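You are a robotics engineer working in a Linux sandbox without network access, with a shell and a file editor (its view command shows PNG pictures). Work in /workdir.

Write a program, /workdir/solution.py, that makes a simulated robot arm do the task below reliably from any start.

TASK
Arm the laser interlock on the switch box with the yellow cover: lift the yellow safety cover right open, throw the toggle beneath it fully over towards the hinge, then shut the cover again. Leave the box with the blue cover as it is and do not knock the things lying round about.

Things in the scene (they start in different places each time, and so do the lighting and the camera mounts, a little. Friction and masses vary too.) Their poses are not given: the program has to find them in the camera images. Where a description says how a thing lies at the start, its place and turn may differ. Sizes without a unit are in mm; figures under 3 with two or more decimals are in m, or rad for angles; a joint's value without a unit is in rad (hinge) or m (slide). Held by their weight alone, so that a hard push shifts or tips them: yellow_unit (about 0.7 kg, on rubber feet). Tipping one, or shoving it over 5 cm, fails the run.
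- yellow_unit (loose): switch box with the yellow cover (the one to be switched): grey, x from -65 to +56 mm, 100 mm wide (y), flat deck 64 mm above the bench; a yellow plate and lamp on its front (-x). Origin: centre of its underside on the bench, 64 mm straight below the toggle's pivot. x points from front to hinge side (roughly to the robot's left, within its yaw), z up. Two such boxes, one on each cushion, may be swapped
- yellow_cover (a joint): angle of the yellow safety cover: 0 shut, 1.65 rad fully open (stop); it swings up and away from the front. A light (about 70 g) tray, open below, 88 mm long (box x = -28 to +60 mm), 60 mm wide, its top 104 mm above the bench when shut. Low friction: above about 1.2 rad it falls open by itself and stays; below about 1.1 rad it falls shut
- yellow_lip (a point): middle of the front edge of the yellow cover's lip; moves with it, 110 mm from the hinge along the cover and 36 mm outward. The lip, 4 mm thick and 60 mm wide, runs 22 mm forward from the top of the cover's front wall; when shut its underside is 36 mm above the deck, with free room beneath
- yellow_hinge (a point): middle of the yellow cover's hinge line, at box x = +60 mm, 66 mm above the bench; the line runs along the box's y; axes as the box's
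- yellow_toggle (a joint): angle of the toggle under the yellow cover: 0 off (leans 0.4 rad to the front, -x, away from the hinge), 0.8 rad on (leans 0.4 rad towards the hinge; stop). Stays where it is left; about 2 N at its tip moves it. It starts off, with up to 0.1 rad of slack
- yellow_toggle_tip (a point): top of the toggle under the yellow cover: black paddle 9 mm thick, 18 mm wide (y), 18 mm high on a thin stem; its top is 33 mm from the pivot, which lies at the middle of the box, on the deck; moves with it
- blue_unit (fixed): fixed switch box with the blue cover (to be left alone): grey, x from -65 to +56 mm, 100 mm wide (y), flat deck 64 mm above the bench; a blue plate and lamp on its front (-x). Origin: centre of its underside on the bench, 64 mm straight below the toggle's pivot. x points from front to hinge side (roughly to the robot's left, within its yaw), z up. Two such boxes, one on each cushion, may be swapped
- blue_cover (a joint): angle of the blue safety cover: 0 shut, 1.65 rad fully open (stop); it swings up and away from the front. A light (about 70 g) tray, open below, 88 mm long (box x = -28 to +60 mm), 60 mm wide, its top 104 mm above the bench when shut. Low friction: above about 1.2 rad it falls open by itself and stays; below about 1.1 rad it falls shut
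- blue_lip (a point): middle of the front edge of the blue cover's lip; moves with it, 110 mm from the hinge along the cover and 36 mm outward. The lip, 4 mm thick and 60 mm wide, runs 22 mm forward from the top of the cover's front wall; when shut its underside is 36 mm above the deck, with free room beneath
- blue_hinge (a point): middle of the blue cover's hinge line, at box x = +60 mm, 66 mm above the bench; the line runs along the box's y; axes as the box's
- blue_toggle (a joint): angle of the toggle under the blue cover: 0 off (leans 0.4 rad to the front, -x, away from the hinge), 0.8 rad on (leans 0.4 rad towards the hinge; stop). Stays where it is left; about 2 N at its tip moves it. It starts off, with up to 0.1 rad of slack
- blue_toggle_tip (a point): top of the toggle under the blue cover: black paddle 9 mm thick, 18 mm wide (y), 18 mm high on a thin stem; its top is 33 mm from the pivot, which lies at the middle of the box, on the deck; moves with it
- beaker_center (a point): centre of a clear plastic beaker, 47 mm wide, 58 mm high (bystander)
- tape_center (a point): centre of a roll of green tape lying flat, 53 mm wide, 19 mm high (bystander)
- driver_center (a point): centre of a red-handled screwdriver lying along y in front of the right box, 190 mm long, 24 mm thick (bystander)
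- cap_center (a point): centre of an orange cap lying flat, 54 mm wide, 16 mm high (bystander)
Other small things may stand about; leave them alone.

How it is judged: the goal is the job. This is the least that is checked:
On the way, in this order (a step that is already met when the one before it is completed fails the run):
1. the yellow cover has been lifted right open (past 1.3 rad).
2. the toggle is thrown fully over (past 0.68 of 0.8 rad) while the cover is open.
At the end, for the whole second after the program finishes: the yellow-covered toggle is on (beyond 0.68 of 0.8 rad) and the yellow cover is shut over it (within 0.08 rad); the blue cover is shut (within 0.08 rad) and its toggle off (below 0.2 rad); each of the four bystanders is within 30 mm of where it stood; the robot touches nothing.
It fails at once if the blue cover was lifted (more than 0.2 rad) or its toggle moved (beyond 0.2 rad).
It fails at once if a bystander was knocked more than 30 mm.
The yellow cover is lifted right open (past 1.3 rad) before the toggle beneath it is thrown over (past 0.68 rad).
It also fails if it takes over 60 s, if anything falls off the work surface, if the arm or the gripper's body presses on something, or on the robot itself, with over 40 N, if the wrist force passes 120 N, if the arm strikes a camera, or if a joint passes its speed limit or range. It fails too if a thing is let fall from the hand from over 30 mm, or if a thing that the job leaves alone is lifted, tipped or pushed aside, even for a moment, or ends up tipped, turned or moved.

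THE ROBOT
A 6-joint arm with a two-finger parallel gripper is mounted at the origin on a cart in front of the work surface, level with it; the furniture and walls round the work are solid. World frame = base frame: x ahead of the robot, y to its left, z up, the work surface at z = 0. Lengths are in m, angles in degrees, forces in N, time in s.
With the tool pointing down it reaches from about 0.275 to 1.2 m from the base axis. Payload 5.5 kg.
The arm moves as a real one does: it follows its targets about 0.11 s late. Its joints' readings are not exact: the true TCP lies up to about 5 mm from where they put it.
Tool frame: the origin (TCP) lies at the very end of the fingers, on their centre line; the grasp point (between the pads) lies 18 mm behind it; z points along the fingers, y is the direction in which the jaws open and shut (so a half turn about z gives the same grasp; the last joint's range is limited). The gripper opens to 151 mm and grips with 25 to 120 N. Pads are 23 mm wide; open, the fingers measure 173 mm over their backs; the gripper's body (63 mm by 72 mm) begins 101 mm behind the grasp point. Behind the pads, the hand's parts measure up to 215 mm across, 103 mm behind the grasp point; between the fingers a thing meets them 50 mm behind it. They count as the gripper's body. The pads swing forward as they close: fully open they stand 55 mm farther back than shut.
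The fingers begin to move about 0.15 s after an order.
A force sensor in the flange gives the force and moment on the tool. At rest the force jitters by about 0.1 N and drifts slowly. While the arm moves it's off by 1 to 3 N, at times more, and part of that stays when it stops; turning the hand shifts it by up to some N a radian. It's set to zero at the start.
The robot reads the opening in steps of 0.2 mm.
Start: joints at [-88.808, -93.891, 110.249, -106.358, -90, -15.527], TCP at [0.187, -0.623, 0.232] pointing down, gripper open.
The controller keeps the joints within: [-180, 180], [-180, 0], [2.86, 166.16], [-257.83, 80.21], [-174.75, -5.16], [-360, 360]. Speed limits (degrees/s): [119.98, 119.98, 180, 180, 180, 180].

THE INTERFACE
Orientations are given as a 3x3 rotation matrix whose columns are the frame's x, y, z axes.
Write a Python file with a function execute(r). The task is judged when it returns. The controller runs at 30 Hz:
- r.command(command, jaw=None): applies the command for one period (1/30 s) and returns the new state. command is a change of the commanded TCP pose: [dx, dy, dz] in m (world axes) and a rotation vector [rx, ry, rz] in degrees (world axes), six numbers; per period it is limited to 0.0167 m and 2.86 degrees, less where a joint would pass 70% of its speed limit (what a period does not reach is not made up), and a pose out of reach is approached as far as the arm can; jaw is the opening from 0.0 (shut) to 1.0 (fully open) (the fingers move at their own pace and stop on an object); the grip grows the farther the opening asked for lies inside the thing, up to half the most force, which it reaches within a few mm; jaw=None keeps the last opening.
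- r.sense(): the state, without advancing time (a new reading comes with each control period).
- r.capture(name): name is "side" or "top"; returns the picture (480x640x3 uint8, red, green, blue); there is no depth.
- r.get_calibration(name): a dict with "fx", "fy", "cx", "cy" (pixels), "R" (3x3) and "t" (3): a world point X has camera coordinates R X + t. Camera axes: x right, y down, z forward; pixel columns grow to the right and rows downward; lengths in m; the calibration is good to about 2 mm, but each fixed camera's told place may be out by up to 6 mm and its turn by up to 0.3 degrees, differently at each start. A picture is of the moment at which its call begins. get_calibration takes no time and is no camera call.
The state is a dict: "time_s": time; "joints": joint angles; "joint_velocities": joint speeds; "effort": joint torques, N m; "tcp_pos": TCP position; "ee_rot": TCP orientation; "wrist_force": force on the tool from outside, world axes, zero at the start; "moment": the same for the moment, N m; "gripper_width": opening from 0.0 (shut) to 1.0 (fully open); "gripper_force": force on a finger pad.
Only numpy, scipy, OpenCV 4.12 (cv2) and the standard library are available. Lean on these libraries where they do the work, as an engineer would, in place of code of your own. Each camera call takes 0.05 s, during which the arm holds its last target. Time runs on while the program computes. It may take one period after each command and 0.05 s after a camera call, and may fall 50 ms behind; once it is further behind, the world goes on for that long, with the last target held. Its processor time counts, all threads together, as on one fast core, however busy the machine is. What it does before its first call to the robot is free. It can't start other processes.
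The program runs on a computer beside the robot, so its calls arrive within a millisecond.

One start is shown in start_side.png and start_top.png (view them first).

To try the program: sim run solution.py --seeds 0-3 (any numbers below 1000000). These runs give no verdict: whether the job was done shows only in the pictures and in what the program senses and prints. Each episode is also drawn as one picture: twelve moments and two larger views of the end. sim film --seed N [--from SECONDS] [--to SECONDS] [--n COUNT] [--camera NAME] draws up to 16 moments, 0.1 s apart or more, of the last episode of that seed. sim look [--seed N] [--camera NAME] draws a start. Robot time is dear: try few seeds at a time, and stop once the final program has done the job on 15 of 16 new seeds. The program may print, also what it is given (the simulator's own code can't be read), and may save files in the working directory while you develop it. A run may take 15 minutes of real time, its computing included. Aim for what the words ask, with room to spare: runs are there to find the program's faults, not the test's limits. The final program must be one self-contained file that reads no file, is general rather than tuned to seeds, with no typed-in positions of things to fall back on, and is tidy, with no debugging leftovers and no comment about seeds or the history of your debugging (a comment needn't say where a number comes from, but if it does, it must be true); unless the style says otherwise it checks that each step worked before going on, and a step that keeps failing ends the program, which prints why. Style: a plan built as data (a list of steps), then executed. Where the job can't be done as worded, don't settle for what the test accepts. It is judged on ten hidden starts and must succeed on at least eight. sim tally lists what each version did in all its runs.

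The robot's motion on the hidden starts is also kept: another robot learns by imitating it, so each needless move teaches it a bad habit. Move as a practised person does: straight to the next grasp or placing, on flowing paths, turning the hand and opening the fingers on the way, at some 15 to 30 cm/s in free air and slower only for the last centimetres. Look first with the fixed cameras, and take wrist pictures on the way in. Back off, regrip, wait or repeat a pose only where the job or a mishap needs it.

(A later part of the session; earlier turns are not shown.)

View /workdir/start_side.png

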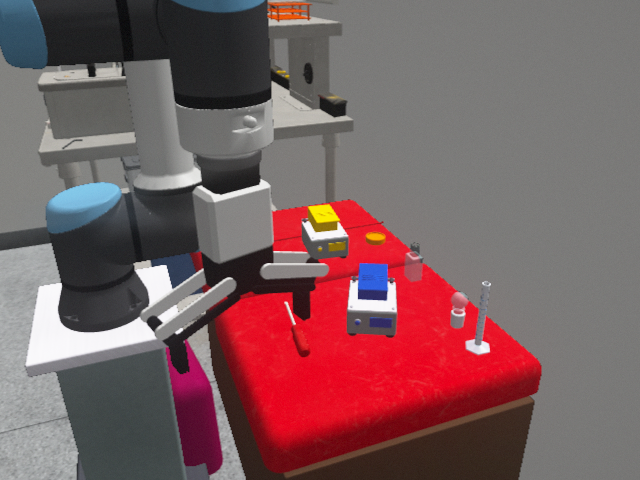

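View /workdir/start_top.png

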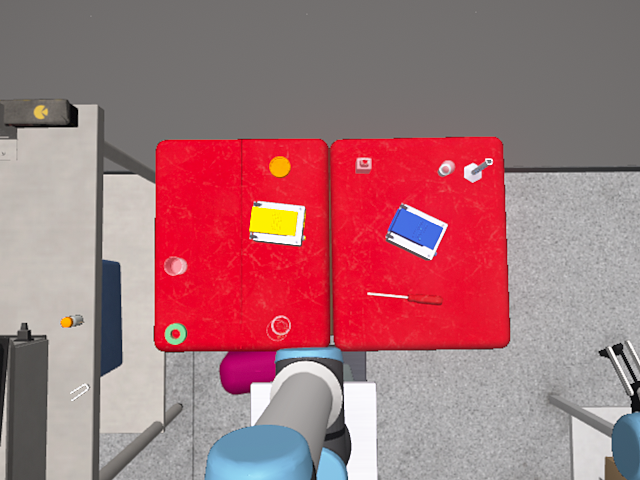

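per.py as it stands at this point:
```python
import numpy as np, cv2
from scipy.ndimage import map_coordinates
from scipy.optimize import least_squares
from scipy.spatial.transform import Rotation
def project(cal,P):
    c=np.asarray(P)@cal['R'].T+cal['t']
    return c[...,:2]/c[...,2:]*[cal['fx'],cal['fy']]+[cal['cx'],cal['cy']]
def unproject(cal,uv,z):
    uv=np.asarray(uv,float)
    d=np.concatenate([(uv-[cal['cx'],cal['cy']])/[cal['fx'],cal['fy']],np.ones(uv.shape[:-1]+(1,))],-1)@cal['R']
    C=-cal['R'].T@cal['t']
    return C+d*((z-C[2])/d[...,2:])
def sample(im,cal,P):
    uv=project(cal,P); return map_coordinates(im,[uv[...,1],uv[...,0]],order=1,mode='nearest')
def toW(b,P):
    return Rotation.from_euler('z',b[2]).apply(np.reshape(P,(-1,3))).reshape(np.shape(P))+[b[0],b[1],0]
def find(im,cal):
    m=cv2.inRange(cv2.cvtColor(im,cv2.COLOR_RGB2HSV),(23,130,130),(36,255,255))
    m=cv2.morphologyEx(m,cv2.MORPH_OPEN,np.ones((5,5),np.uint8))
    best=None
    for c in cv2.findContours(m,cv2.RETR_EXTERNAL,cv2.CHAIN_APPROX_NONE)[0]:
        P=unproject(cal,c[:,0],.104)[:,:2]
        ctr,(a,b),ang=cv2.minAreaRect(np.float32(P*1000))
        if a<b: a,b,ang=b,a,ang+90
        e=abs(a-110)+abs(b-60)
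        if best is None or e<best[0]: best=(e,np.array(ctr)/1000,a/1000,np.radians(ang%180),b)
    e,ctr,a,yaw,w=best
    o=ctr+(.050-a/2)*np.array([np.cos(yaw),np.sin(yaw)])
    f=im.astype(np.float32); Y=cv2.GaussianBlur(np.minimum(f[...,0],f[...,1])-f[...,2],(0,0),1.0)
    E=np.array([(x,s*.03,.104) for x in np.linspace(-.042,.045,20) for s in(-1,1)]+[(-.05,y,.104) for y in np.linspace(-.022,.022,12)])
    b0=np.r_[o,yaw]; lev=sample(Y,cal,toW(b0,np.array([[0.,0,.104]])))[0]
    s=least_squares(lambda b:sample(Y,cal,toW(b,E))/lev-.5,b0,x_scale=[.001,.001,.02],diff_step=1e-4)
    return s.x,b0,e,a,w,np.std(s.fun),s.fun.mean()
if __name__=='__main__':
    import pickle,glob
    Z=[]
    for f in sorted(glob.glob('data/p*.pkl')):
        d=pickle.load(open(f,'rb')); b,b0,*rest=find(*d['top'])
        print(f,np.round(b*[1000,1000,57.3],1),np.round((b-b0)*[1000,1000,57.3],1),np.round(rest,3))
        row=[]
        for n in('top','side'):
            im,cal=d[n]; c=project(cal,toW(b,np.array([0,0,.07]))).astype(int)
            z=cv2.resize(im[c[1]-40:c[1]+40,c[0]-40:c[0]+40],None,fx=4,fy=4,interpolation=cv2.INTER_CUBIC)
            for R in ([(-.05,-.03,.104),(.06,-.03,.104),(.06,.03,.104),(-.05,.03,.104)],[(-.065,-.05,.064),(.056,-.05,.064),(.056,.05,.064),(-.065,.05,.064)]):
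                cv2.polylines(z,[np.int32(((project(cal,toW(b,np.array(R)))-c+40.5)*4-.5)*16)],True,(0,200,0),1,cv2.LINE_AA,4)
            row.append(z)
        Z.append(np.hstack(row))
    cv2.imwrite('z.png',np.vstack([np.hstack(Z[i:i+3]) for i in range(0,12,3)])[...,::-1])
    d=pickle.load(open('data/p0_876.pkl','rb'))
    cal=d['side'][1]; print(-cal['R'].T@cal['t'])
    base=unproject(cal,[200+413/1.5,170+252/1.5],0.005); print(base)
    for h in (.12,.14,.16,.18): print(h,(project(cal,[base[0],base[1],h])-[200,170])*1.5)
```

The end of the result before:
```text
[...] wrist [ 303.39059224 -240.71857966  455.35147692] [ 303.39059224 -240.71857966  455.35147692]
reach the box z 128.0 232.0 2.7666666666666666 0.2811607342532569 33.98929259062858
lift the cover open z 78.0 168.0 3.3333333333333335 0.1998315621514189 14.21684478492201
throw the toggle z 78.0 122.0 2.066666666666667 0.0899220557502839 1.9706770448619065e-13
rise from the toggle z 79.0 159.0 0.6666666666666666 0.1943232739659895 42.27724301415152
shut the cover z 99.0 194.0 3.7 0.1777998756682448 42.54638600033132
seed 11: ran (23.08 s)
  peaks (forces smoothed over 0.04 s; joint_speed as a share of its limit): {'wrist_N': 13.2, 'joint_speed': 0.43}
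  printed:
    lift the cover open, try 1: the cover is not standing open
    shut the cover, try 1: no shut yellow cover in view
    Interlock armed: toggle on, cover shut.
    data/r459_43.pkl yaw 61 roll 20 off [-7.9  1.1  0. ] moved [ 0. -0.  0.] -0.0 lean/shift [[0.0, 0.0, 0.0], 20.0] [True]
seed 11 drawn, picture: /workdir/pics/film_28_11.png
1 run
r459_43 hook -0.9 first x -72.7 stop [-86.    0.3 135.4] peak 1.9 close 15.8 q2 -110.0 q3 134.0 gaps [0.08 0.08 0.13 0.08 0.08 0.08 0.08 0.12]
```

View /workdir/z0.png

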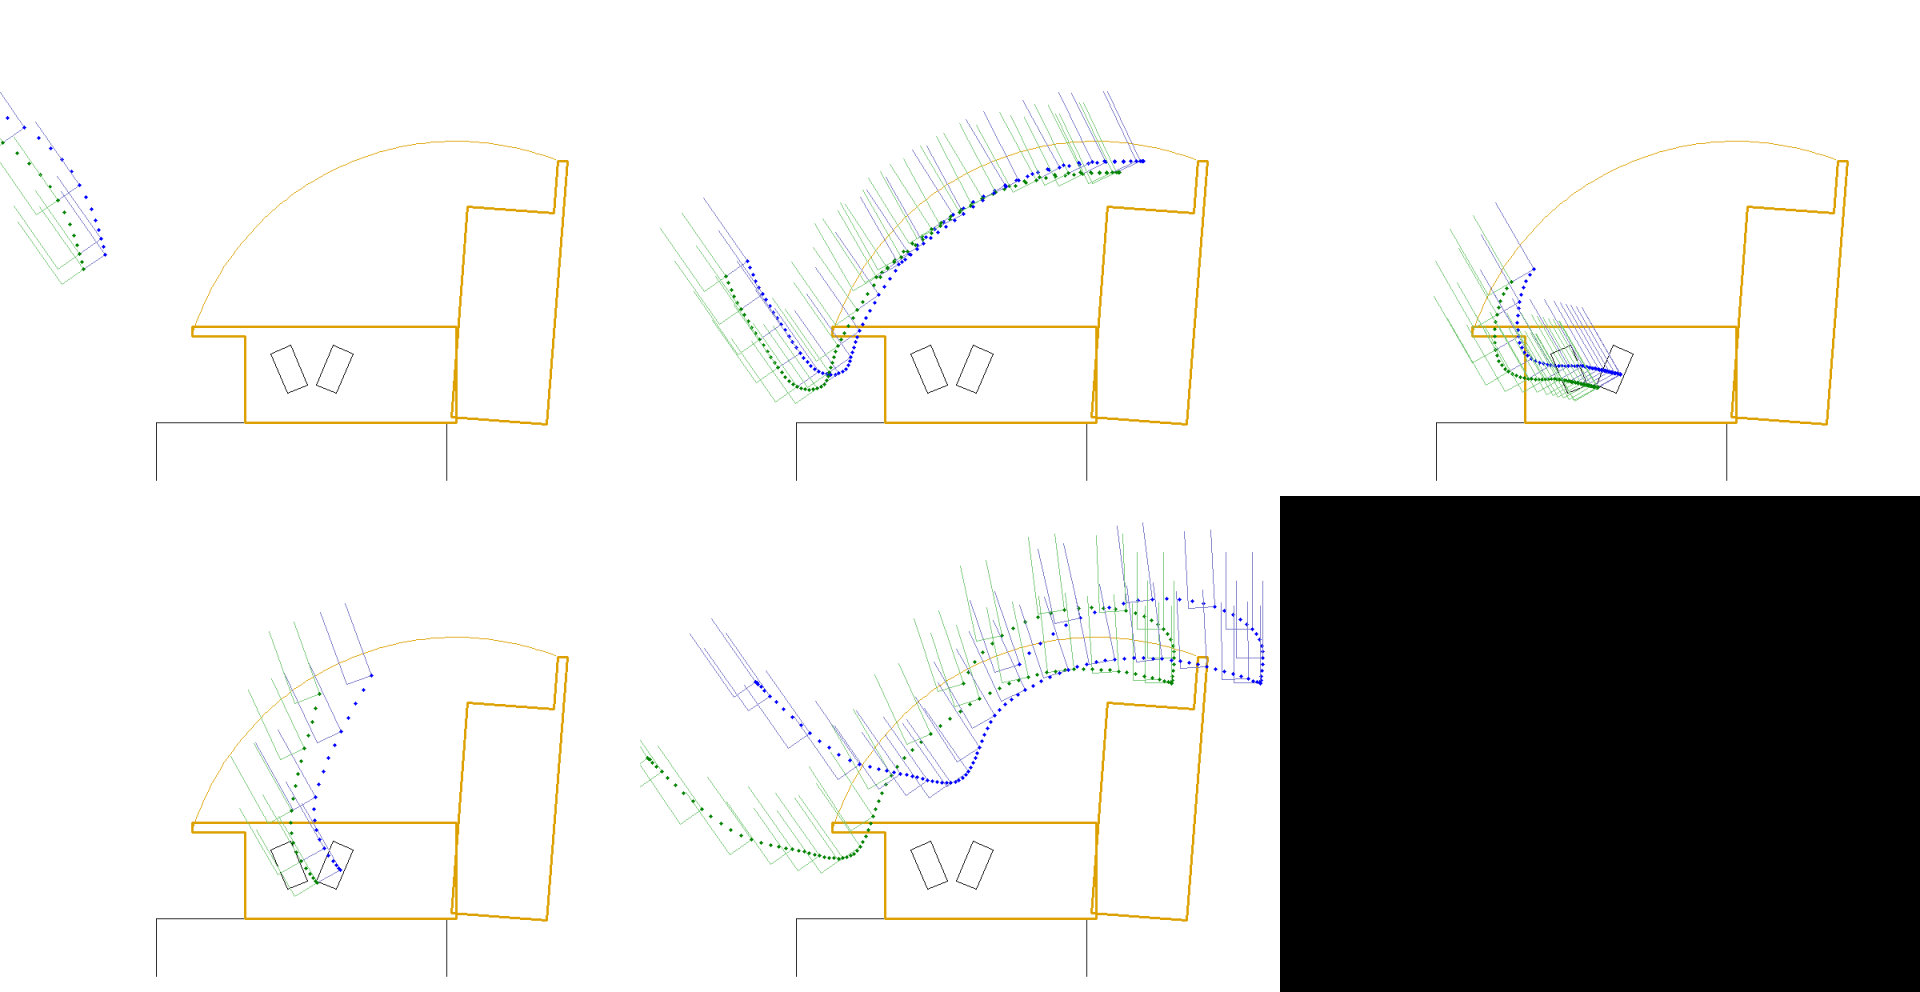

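```bash
cd /workdir; sed -n 1,215p solution.py; python3 -m pyflakes solution.py 2>&1|head -3; awk 'length>120' solution.py; sim run solution.py --seeds 1000-1007
```

```text
"""Arm the interlock: lift the yellow cover, throw the toggle, shut the cover.

The shut fingers scoop the lip up and push the toggle over; the parted fingers
then take the lip loosely between them and lower it.  Nothing is gripped, so the
loose box is never dragged.  The top camera finds the box, sights the fingertip
against it (which cancels camera and arm errors alike) and checks every step.

Geometry is in mm and degrees in the box frame: x towards the hinge, z up.
"""
from dataclasses import dataclass
from typing import Callable, Optional, Sequence

import cv2
import numpy as np
from scipy.interpolate import CubicSpline, PchipInterpolator
from scipy.ndimage import map_coordinates
from scipy.optimize import least_squares
from scipy.spatial.transform import Rotation

# Switch box
DECK_Z, COVER_Z = 64.0, 104.0
LIP_X, COVER_LENGTH, COVER_WIDTH = -50.0, 110.0, 60.0
HINGE = np.array([60.0, 0.0, 66.0])
COVER_WALL = 88.0               # hinge to front wall, along the cover
LIP_UNDERSIDE = 34.0            # outward from the hinge
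COVER_OPEN = 94.5
TOGGLE_LENGTH, PADDLE_HALF = 33.0, 4.5
LEAN_AT_STOP = 13.0             # least lean seen that confirms a felt stop (at 23; a pixel is 4)
LEAN_ALONE = 19.0               # least lean seen that is trusted when no stop was felt

# Hand
STROKE, LINK = 151.0, 80.0      # full opening; links on which the pads swing
FINGER, PAD_WIDTH, PAD_LENGTH = 11.0, 23.0, 32.0
WRIST_BACK = 400.0              # fingertips to wrist centre
WRIST_CLEAR = 300.0             # wrist centre's least comfortable distance from the base axis
TILT, TOGGLE_TILT = 35.0, 30.0  # hand's lean from the vertical at the shut lip and at the toggle

# Motion
PERIOD = 1 / 30
ACCEL = 600.0                   # mm/s^2
TURN_RATE = 55.0                # deg/s
BUMP_FORCE = 12.0               # N of sudden change that counts as a collision
STOP_FORCE = 4.0                # N of rise that marks the toggle's stop
TRIES = 3


class Failure(Exception):
    """A step did not work; the message says why."""


# ------------------------------------------------------------------ geometry

@dataclass
class Frame:
    """An upright frame in the world."""
    origin: np.ndarray
    yaw: float

    @property
    def rotation(self):
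        return Rotation.from_euler("z", self.yaw, degrees=True)

    def world(self, points):
        return np.asarray(points, float) @ self.rotation.as_matrix().T + self.origin


@dataclass
class Waypoint:
    """TCP in the box frame, the hand's tilt, the jaw opening and the speed (mm/s) there."""
    tcp: np.ndarray
    tilt: float
    opening: float
    speed: float


def hand_axes(tilt):
    """Directions along the fingers and across the jaws (towards the upper finger)."""
    s, c = np.sin(np.radians(tilt)), np.cos(np.radians(tilt))
    return np.array([s, 0.0, -c]), np.array([c, 0.0, s])


def on_cover(angle, along, outward):
    """A point of the cover's mid-plane when it stands at the given angle."""
    return HINGE + Rotation.from_euler("y", angle, degrees=True).apply([-along, 0.0, outward])


def tip_at(x, z, speed, tilt=TILT, opening=0.0):
    """Waypoint with the upper finger's leading edge at (x, z)."""
    _, across = hand_axes(tilt)
    return Waypoint(np.array([x, 0.0, z]) - (opening / 2 + FINGER) * across, tilt, opening, speed)


def lip_at(angle, tilt, depth, side, opening, speed):
    """Waypoint with the lip's edge `depth` behind the fingertips and `side` off their centre line."""
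    along, across = hand_axes(tilt)
    setback = LINK - np.sqrt(LINK ** 2 - (opening / 2) ** 2)
    edge = on_cover(angle, COVER_LENGTH, LIP_UNDERSIDE)
    return Waypoint(edge + (depth + setback) * along - side * across, tilt, opening, speed)


# -------------------------------------------------------------------- vision

class Camera:
    def __init__(self, robot, name):
        self.robot, self.name = robot, name
        cal = robot.get_calibration(name)
        self.R, self.t = np.asarray(cal["R"]), 1000 * np.asarray(cal["t"])
        self.focal = np.array([cal["fx"], cal["fy"]])
        self.centre = np.array([cal["cx"], cal["cy"]])

    def capture(self):
        return self.robot.capture(self.name)

    def project(self, points):
        p = np.asarray(points) @ self.R.T + self.t
        return p[..., :2] / p[..., 2:] * self.focal + self.centre

    def on_plane(self, pixels, z):
        """World points at height z seen at these pixels."""
        xy = (np.asarray(pixels) - self.centre) / self.focal
        rays = np.concatenate([xy, np.ones_like(xy[..., :1])], axis=-1) @ self.R
        eye = -self.R.T @ self.t
        return eye + rays * (z - eye[2]) / rays[..., 2:]

    def sample(self, channel, points):
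        uv = self.project(points)
        return map_coordinates(channel, [uv[..., 1], uv[..., 0]], output=float, order=1, mode="nearest")


def yellow_mask(image):
    return cv2.inRange(cv2.cvtColor(image, cv2.COLOR_RGB2HSV), (23, 130, 110), (36, 255, 255))


def brightness(image):
    r, g, b = cv2.split(image)
    return cv2.max(cv2.max(r, g), b)


def find_shut_cover(camera, image):
    """The box frame, from the outline of the shut yellow cover's top."""
    mask = cv2.morphologyEx(yellow_mask(image), cv2.MORPH_OPEN, np.ones((5, 5), np.uint8))
    candidates = []
    for contour in cv2.findContours(mask, cv2.RETR_EXTERNAL, cv2.CHAIN_APPROX_SIMPLE)[0]:
        outline = camera.on_plane(contour[:, 0], COVER_Z)[:, :2]
        centre, (length, width), yaw = cv2.minAreaRect(np.float32(outline))
        if length < width:
            length, width, yaw = width, length, yaw + 90
        misfit = abs(length - COVER_LENGTH) + abs(width - COVER_WIDTH)
        candidates.append((misfit, centre, length, yaw % 180))     # the hinge lies to the robot's left
    if not candidates or min(candidates)[0] > 25:
        raise Failure("no shut yellow cover in view")
    _, centre, length, yaw = min(candidates)
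    origin = Frame(np.r_[centre, 0.0], yaw).world([-LIP_X - length / 2, 0, 0])

    # Refine on the lip and the two sides (the hinge can blur the rear edge); glare shifts all three inwards.
    r, g, b = cv2.split(image)
    yellowness = cv2.GaussianBlur(np.float32(cv2.min(r, g)) - b, (0, 0), 1.0)
    half_level = camera.sample(yellowness, [origin + [0, 0, COVER_Z]])[0] / 2
    edges = [(x, y, COVER_Z) for x in np.linspace(-42, 45, 20) for y in (-COVER_WIDTH / 2, COVER_WIDTH / 2)]
    inward = [(0, -np.sign(y), 0) for _, y, _ in edges] + [(1, 0, 0)] * 12
    edges += [(LIP_X, y, COVER_Z) for y in np.linspace(-22, 22, 12)]
    edges, inward = np.array(edges), np.array(inward)

    def frame(step):
        return Frame(origin + [step[0], step[1], 0], yaw + step[2])

    def residual(step):
        return camera.sample(yellowness, frame(step).world(edges + step[3] * inward)) - half_level

    return frame(least_squares(residual, np.zeros(4), max_nfev=8).x)


def sight_fingertip(camera, image, background, tcp, rotation):
    """Where the shut fingers' tip is seen, less where the joints put it (world mm, level)."""
    zoom, reach, search = 4, 9, 9           # the last two in pixels
    block = rotation.apply([(x, y, z) for z in (0, -PAD_LENGTH) for y in (-FINGER, FINGER)
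                            for x in (-PAD_WIDTH / 2, PAD_WIDTH / 2)]) + tcp
    edge = max(block[:2].mean(axis=0), block[2:4].mean(axis=0), key=lambda p: p[2])
    expected = camera.project(edge)

    def patch(picture):
        size = 2 * (reach + search) * zoom + 1
        warp = np.c_[np.eye(2) / zoom, expected - reach - search]
        return cv2.warpAffine(np.float32(brightness(picture)), warp, (size, size),
                              flags=cv2.INTER_LINEAR | cv2.WARP_INVERSE_MAP)

    # Positive where the picture has gone black, negative where it is as bright as before.
    now, before = patch(image), patch(background)
    black = np.percentile(now, 3)
    contrast = np.maximum(before - black, 1)
    evidence = np.clip(before + black - 2 * now, -contrast, contrast)

    shape = np.zeros((2 * reach * zoom + 1,) * 2, np.uint8)
    hull = cv2.convexHull(np.int32(16 * zoom * (camera.project(block) - expected + reach)))
    cv2.fillConvexPoly(shape, hull, 1, shift=4)
    near = cv2.circle(np.zeros_like(shape), (reach * zoom,) * 2, 7 * zoom, 1, -1)
    halo = cv2.dilate(shape, cv2.getStructuringElement(cv2.MORPH_ELLIPSE, (4 * zoom + 1,) * 2))
    template = (2 * np.float32(shape) - halo) * near

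    _, score, _, best = cv2.minMaxLoc(cv2.matchTemplate(np.float32(evidence), template, cv2.TM_CCORR))
    if score < 0.35 * np.abs(template).sum() * np.median(contrast):
        raise Failure("the fingertip was not seen")
    return camera.on_plane(expected + np.array(best) / zoom - search, edge[2]) - edge


def cover_is_open(camera, image, box):
    """Yellow shows where the upright cover's front wall should be, and not over the deck."""
    mask = yellow_mask(image)

    def yellow_share(points):
        return camera.sample(mask, box.world(points)).mean() / 255

    across = [np.array([0, y, 0]) for y in (-15, 0, 15)]
    wall = [on_cover(COVER_OPEN, COVER_WALL, outward) + y for outward in (10, 18, 26) for y in across]
    lid = [np.array([x, 0, COVER_Z]) + y for x in (10, 20, 30) for y in across]
seed 1000: ran (12.82 s)
  peaks (forces smoothed over 0.04 s; joint_speed as a share of its limit): {'wrist_N': 10.28, 'joint_speed': 0.25}
  printed:
    Interlock armed: toggle on, cover shut.
seed 1001: ran (13.85 s)
  peaks (forces smoothed over 0.04 s; joint_speed as a share of its limit): {'wrist_N': 10.07, 'joint_speed': 0.43}
  printed:
    Interlock armed: toggle on, cover shut.
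seed 1002: ran (12.62 s)
  peaks (forces smoothed over 0.04 s; joint_speed as a share of its limit): {'wrist_N': 8.12, 'joint_speed': 0.27}
  printed:
    Interlock armed: toggle on, cover shut.
seed 1003: ran (14.08 s)
  peaks (forces smoothed over 0.04 s; joint_speed as a share of its limit): {'wrist_N': 14.35, 'joint_speed': 0.38}
  printed:
    Interlock armed: toggle on, cover shut.
seed 1004: ran (14.28 s)
  peaks (forces smoothed over 0.04 s; joint_speed as a share of its limit): {'wrist_N': 9.03, 'joint_speed': 0.34}
  printed:
    Interlock armed: toggle on, cover shut.
seed 1005: ran (14.35 s)
  peaks (forces smoothed over 0.04 s; joint_speed as a share of its limit): {'wrist_N': 13.82, 'joint_speed': 0.42}
  printed:
    Interlock armed: toggle on, cover shut.
seed 1006: ran (12.88 s)
  peaks (forces smoothed over 0.04 s; joint_speed as a share of its limit): {'wrist_N': 7.5, 'joint_speed': 0.28}
  printed:
    Interlock armed: toggle on, cover shut.
seed 1007: ran (13.58 s)
  peaks (forces smoothed over 0.04 s; joint_speed as a share of its limit): {'wrist_N': 8.02, 'joint_speed': 0.22}
  printed:
    Interlock armed: toggle on, cover shut.
seed 1000 drawn, picture: /workdir/pics/film_36_1000.png
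seed 1001 drawn, picture: /workdir/pics/film_36_1001.png
seed 1002 drawn, picture: /workdir/pics/film_36_1002.png
seed 1003 drawn, picture: /workdir/pics/film_36_1003.png
seed 1004 drawn, picture: /workdir/pics/film_36_1004.png
seed 1005 drawn, picture: /workdir/pics/film_36_1005.png
seed 1006 drawn, picture: /workdir/pics/film_36_1006.png
seed 1007 drawn, picture: /workdir/pics/film_36_1007.png
8 run
```

```bash
cd /workdir; sim run solution.py --seeds 1008-1015 | grep -v drawn; sim tally; python3 - <<'E'
import cv2,glob,numpy as np
fs=sorted(glob.glob('pics/film_*_10[01]?.png'),key=lambda f:f[-8:])
T=[]
for f in fs:
    im=cv2.imread(f); t=np.hstack([im[770:1020,120:490],im[830:1080,760:1130]]).copy(); cv2.putText(t,f[-8:-4],(4,14),0,.5,(255,255,255)); T.append(cv2.resize(t,None,fx=.85,fy=.85,interpolation=cv2.INTER_AREA))
T+=[T[0]*0]*2
cv2.imwrite('z.png',np.vstack([np.hstack(T[i:i+3]) for i in range(0,18,3)]))
E
```

View /workdir/z.png

View /workdir/pics/film_36_1003.png

```text
seed 1008: ran (13.22 s)
  peaks (forces smoothed over 0.04 s; joint_speed as a share of its limit): {'wrist_N': 8.28, 'joint_speed': 0.29}
  printed:
    Interlock armed: toggle on, cover shut.
seed 1009: ran (14.35 s)
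  peaks (forces smoothed over 0.04 s; joint_speed as a share of its limit): {'wrist_N': 11.12, 'joint_speed': 0.35}
  printed:
    Interlock armed: toggle on, cover shut.
seed 1010: ran (13.12 s)
  peaks (forces smoothed over 0.04 s; joint_speed as a share of its limit): {'wrist_N': 7.94, 'joint_speed': 0.29}
  printed:
    Interlock armed: toggle on, cover shut.
seed 1011: ran (12.38 s)
  peaks (forces smoothed over 0.04 s; joint_speed as a share of its limit): {'wrist_N': 11.89, 'joint_speed': 0.3}
  printed:
    Interlock armed: toggle on, cover shut.
seed 1012: ran (14.12 s)
  peaks (forces smoothed over 0.04 s; joint_speed as a share of its limit): {'wrist_N': 9.19, 'joint_speed': 0.33}
  printed:
    Interlock armed: toggle on, cover shut.
seed 1013: ran (13.62 s)
  peaks (forces smoothed over 0.04 s; joint_speed as a share of its limit): {'wrist_N': 12.18, 'joint_speed': 0.41}
  printed:
    Interlock armed: toggle on, cover shut.
seed 1014: ran (13.55 s)
  peaks (forces smoothed over 0.04 s; joint_speed as a share of its limit): {'wrist_N': 8.75, 'joint_speed': 0.33}
  printed:
    Interlock armed: toggle on, cover shut.
seed 1015: ran (13.08 s)
  peaks (forces smoothed over 0.04 s; joint_speed as a share of its limit): {'wrist_N': 10.24, 'joint_speed': 0.25}
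  printed:
    Interlock armed: toggle on, cover shut.
8 run
version 1, probe.py: 2 runs, on seeds 0-1; peak wrist force 0 N, highest fall 0 mm, largest shift of a thing to be left alone 0 mm
version 2, probe.py: 10 runs, on seeds 2-11; peak wrist force 0 N, highest fall 0 mm, largest shift of a thing to be left alone 0 mm
version 3, exp1.py: 3 runs, on seeds 0-2; peak wrist force 4 N, highest fall 0 mm, largest shift of a thing to be left alone 0 mm
version 4, exp2.py: 1 runs, on seeds 0; peak wrist force 0 N, highest fall 0 mm, largest shift of a thing to be left alone 0 mm
version 5, dev.py: 2 runs, on seeds 0-1; peak wrist force 4 N, highest fall 0 mm, largest shift of a thing to be left alone 0 mm
version 6, dev.py: 3 runs, on seeds 0-2; peak wrist force 18 N, highest fall 0 mm, largest shift of a thing to be left alone 0 mm
version 7, dev.py: 6 runs, on seeds 2-7; peak wrist force 13 N, highest fall 0 mm, largest shift of a thing to be left alone 0 mm
version 8, devf.py: 1 runs, on seeds 11; peak wrist force 13 N, highest fall 0 mm, largest shift of a thing to be left alone 0 mm
version 9, solution.py as it stands: 16 runs, on seeds 1000-1015; peak wrist force 14 N, highest fall 0 mm, largest shift of a thing to be left alone 0 mm
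```

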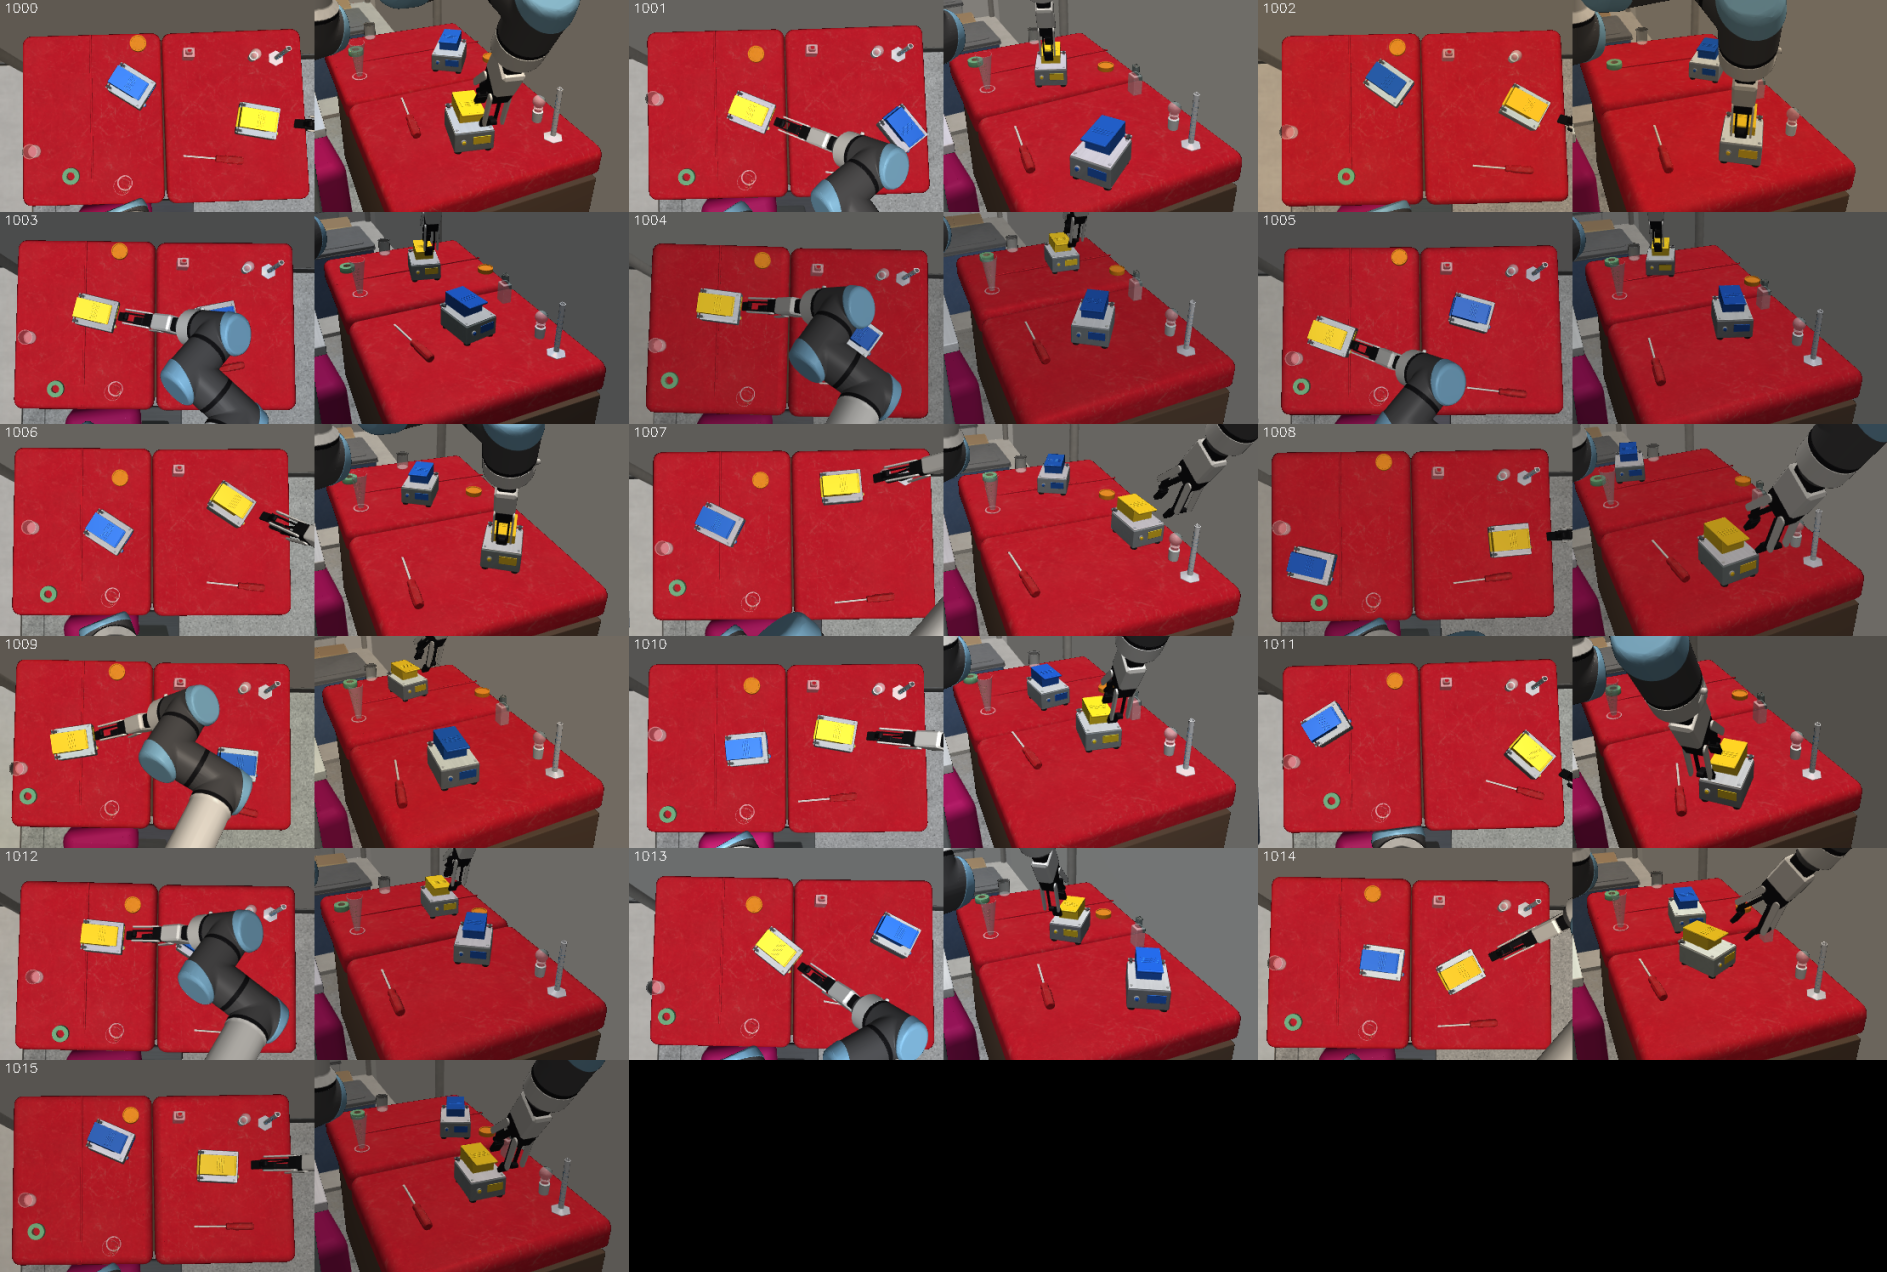

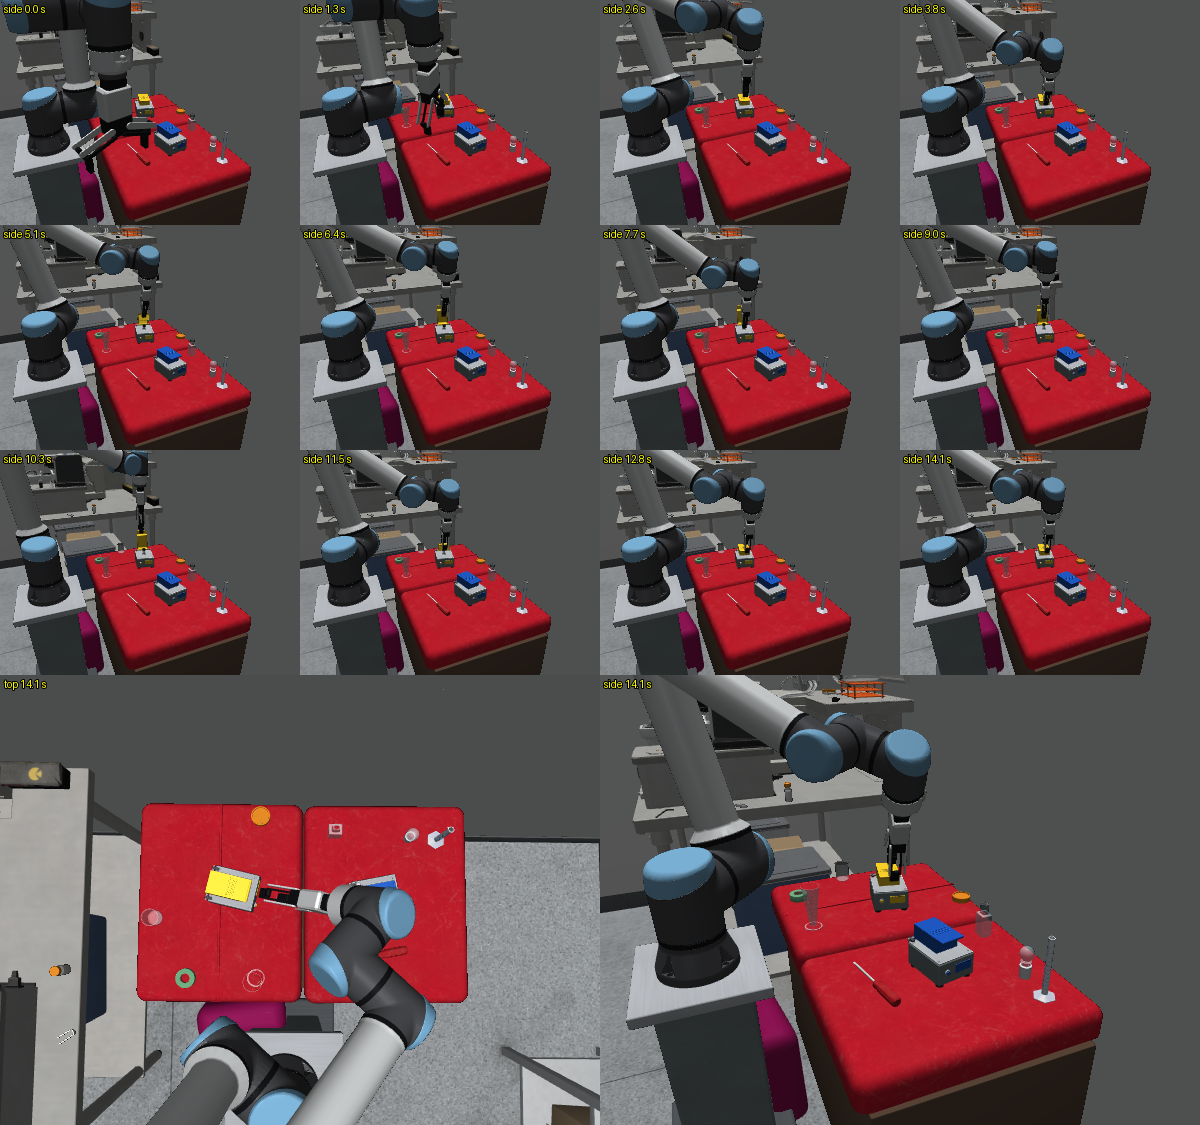

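```bash
cd /workdir; for s in 1002 1004 1014 1009 $(seq 2000 2035); do p=$(sim look --seed $s --camera top | sed 's/picture: //'); cp $p data/L$s.png; done; python3 - <<'E'
import cv2,glob,numpy as np,pickle,solution as S
class R:
    def get_calibration(s,n): return pickle.load(open('data/p0_876.pkl','rb'))['top'][1]
cam=S.Camera(R(),'top')
for f in sorted(glob.glob('data/L*.png')):
    im=cv2.imread(f)[...,::-1].copy()
    try: b=S.find_shut_cover(cam,im)
    except S.Failure as e: print(f,e); continue
    u,v=cam.project(b.world([25,0,104])).astype(int); h=cv2.cvtColor(im,cv2.COLOR_RGB2HSV)[v-5:v+5,u-5:u+5].reshape(-1,3)
    print(f[6:10],b.origin[:2].round(),round(b.yaw),np.median(h,0),h[:,0].min())
E
```

```text
1002 [ 534. -365.] 62 [ 29. 255. 255.] 29
1004 [571. 180.] 83 [ 29. 255. 253.] 28
1009 [533. 232.] 99 [ 28. 255. 252.] 28
1014 [ 480. -168.] 118 [ 29. 255. 254.] 29
2000 [ 497. -240.] 65 [ 29. 255. 252.] 29
2001 [ 409. -153.] 78 [ 30. 255. 255.] 30
2002 [ 504. -224.] 74 [ 28. 255. 252.] 28
2003 [ 462. -349.] 103 [ 30. 255. 253.] 30
2004 [ 635. -309.] 69 [ 27. 255. 251.] 27
2005 [678. 251.] 85 [ 30. 255. 253.] 30
2006 [651. 157.] 91 [ 30.  170.5 254. ] 30
2007 [ 521. -161.] 74 [ 30. 255. 253.] 30
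2008 [ 401. -163.] 51 [ 30. 255. 253.] 30
2009 [597. 129.] 54 [ 30. 255. 253.] 30
2010 [532. 122.] 80 [ 30. 177. 254.] 30
2011 [ 563. -202.] 68 [ 30. 185. 254.] 30
2012 [464.  14.] 53 [ 28. 255. 252.] 28
2013 [ 653. -155.] 99 [ 30. 255. 255.] 30
2014 [549. 131.] 84 [ 30. 255. 255.] 30
2015 [ 603. -297.] 113 [ 29. 255. 253.] 29
2016 [ 526. -295.] 45 [ 28. 255. 253.] 28
2017 [700. 110.] 78 [ 30. 255. 255.] 30
2018 [635. 227.] 85 [ 29. 255. 254.] 29
2019 [ 521. -245.] 76 [ 30. 255. 255.] 30
2020 [ 511. -206.] 69 [ 28. 255. 251.] 28
2021 [ 430. -272.] 63 [ 30. 255. 249.] 30
2022 [634.  84.] 57 [ 27. 255. 250.] 27
2023 [454. 215.] 107 [ 30. 255. 254.] 30
2024 [ 512. -380.] 98 [ 28. 255. 250.] 28
2025 [575. 147.] 91 [ 30. 255. 255.] 30
2026 [509. 137.] 89 [ 30. 255. 255.] 30
2027 [ 438. -324.] 58 [ 30. 161. 255.] 30
2028 [475. 260.] 84 [ 30. 255. 254.] 30
2029 [ 419. -314.] 81 [ 30. 218. 255.] 30
2030 [ 435. -362.] 52 [ 29. 255. 254.] 29
2031 [500.  98.] 56 [ 29. 255. 255.] 29
2032 [483. 255.] 108 [ 29. 255. 254.] 29
2033 [576. 276.] 88 [ 29. 255. 255.] 29
2034 [ 490. -258.] 80 [ 30. 255. 255.] 30
2035 [ 443. -272.] 69 [ 29. 255. 251.] 29
```

```bash
cd /workdir; python3 - <<'E'
import cv2,numpy as np
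cv2.imwrite('z.png',np.hstack([cv2.resize(cv2.imread('data/L%d.png'%s)[120:300,330:530],None,fx=2.2,fy=2.2) for s in (2015,2013,2004,2024)]))
E
```

View /workdir/z.png

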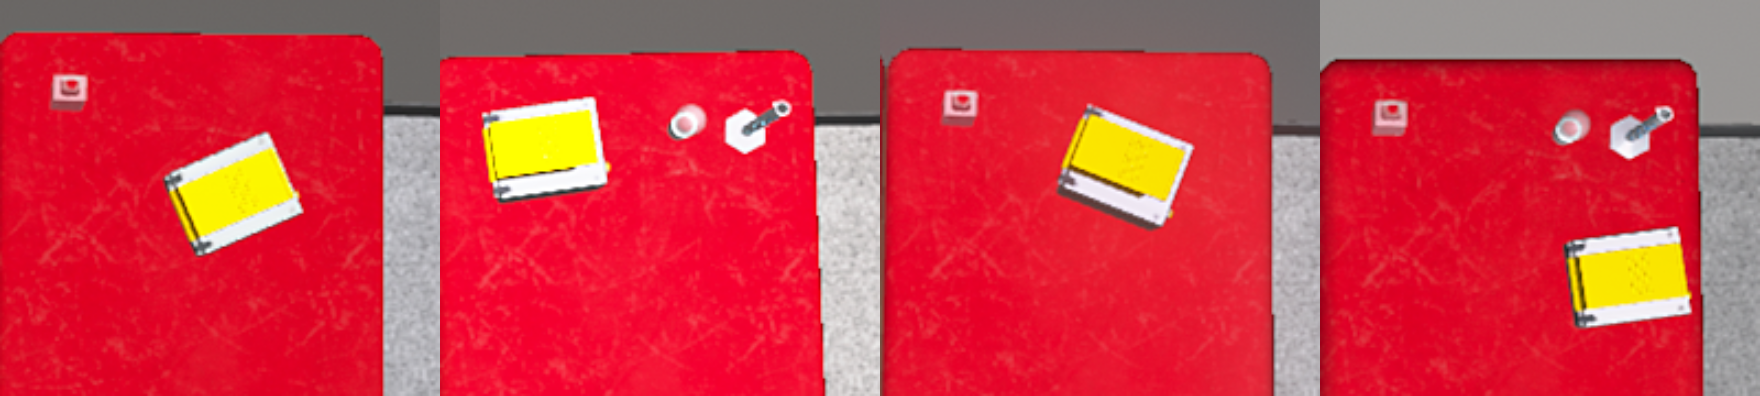

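```bash
cd /workdir; rm -rf data __pycache__ dev.py devf.py dry.py edit.py exp1.py exp2.py fault.py kin.py mont.py per.py probe.py v[1-4].py wrap.py m.png s.png z.png z0.png; ls; sim tally | tail -1
```

```text
pics
solution.py
start_side.png
start_top.png
version 9, solution.py as it stands: 16 runs, on seeds 1000-1015; peak wrist force 14 N, highest fall 0 mm, largest shift of a thing to be left alone 0 mm
```

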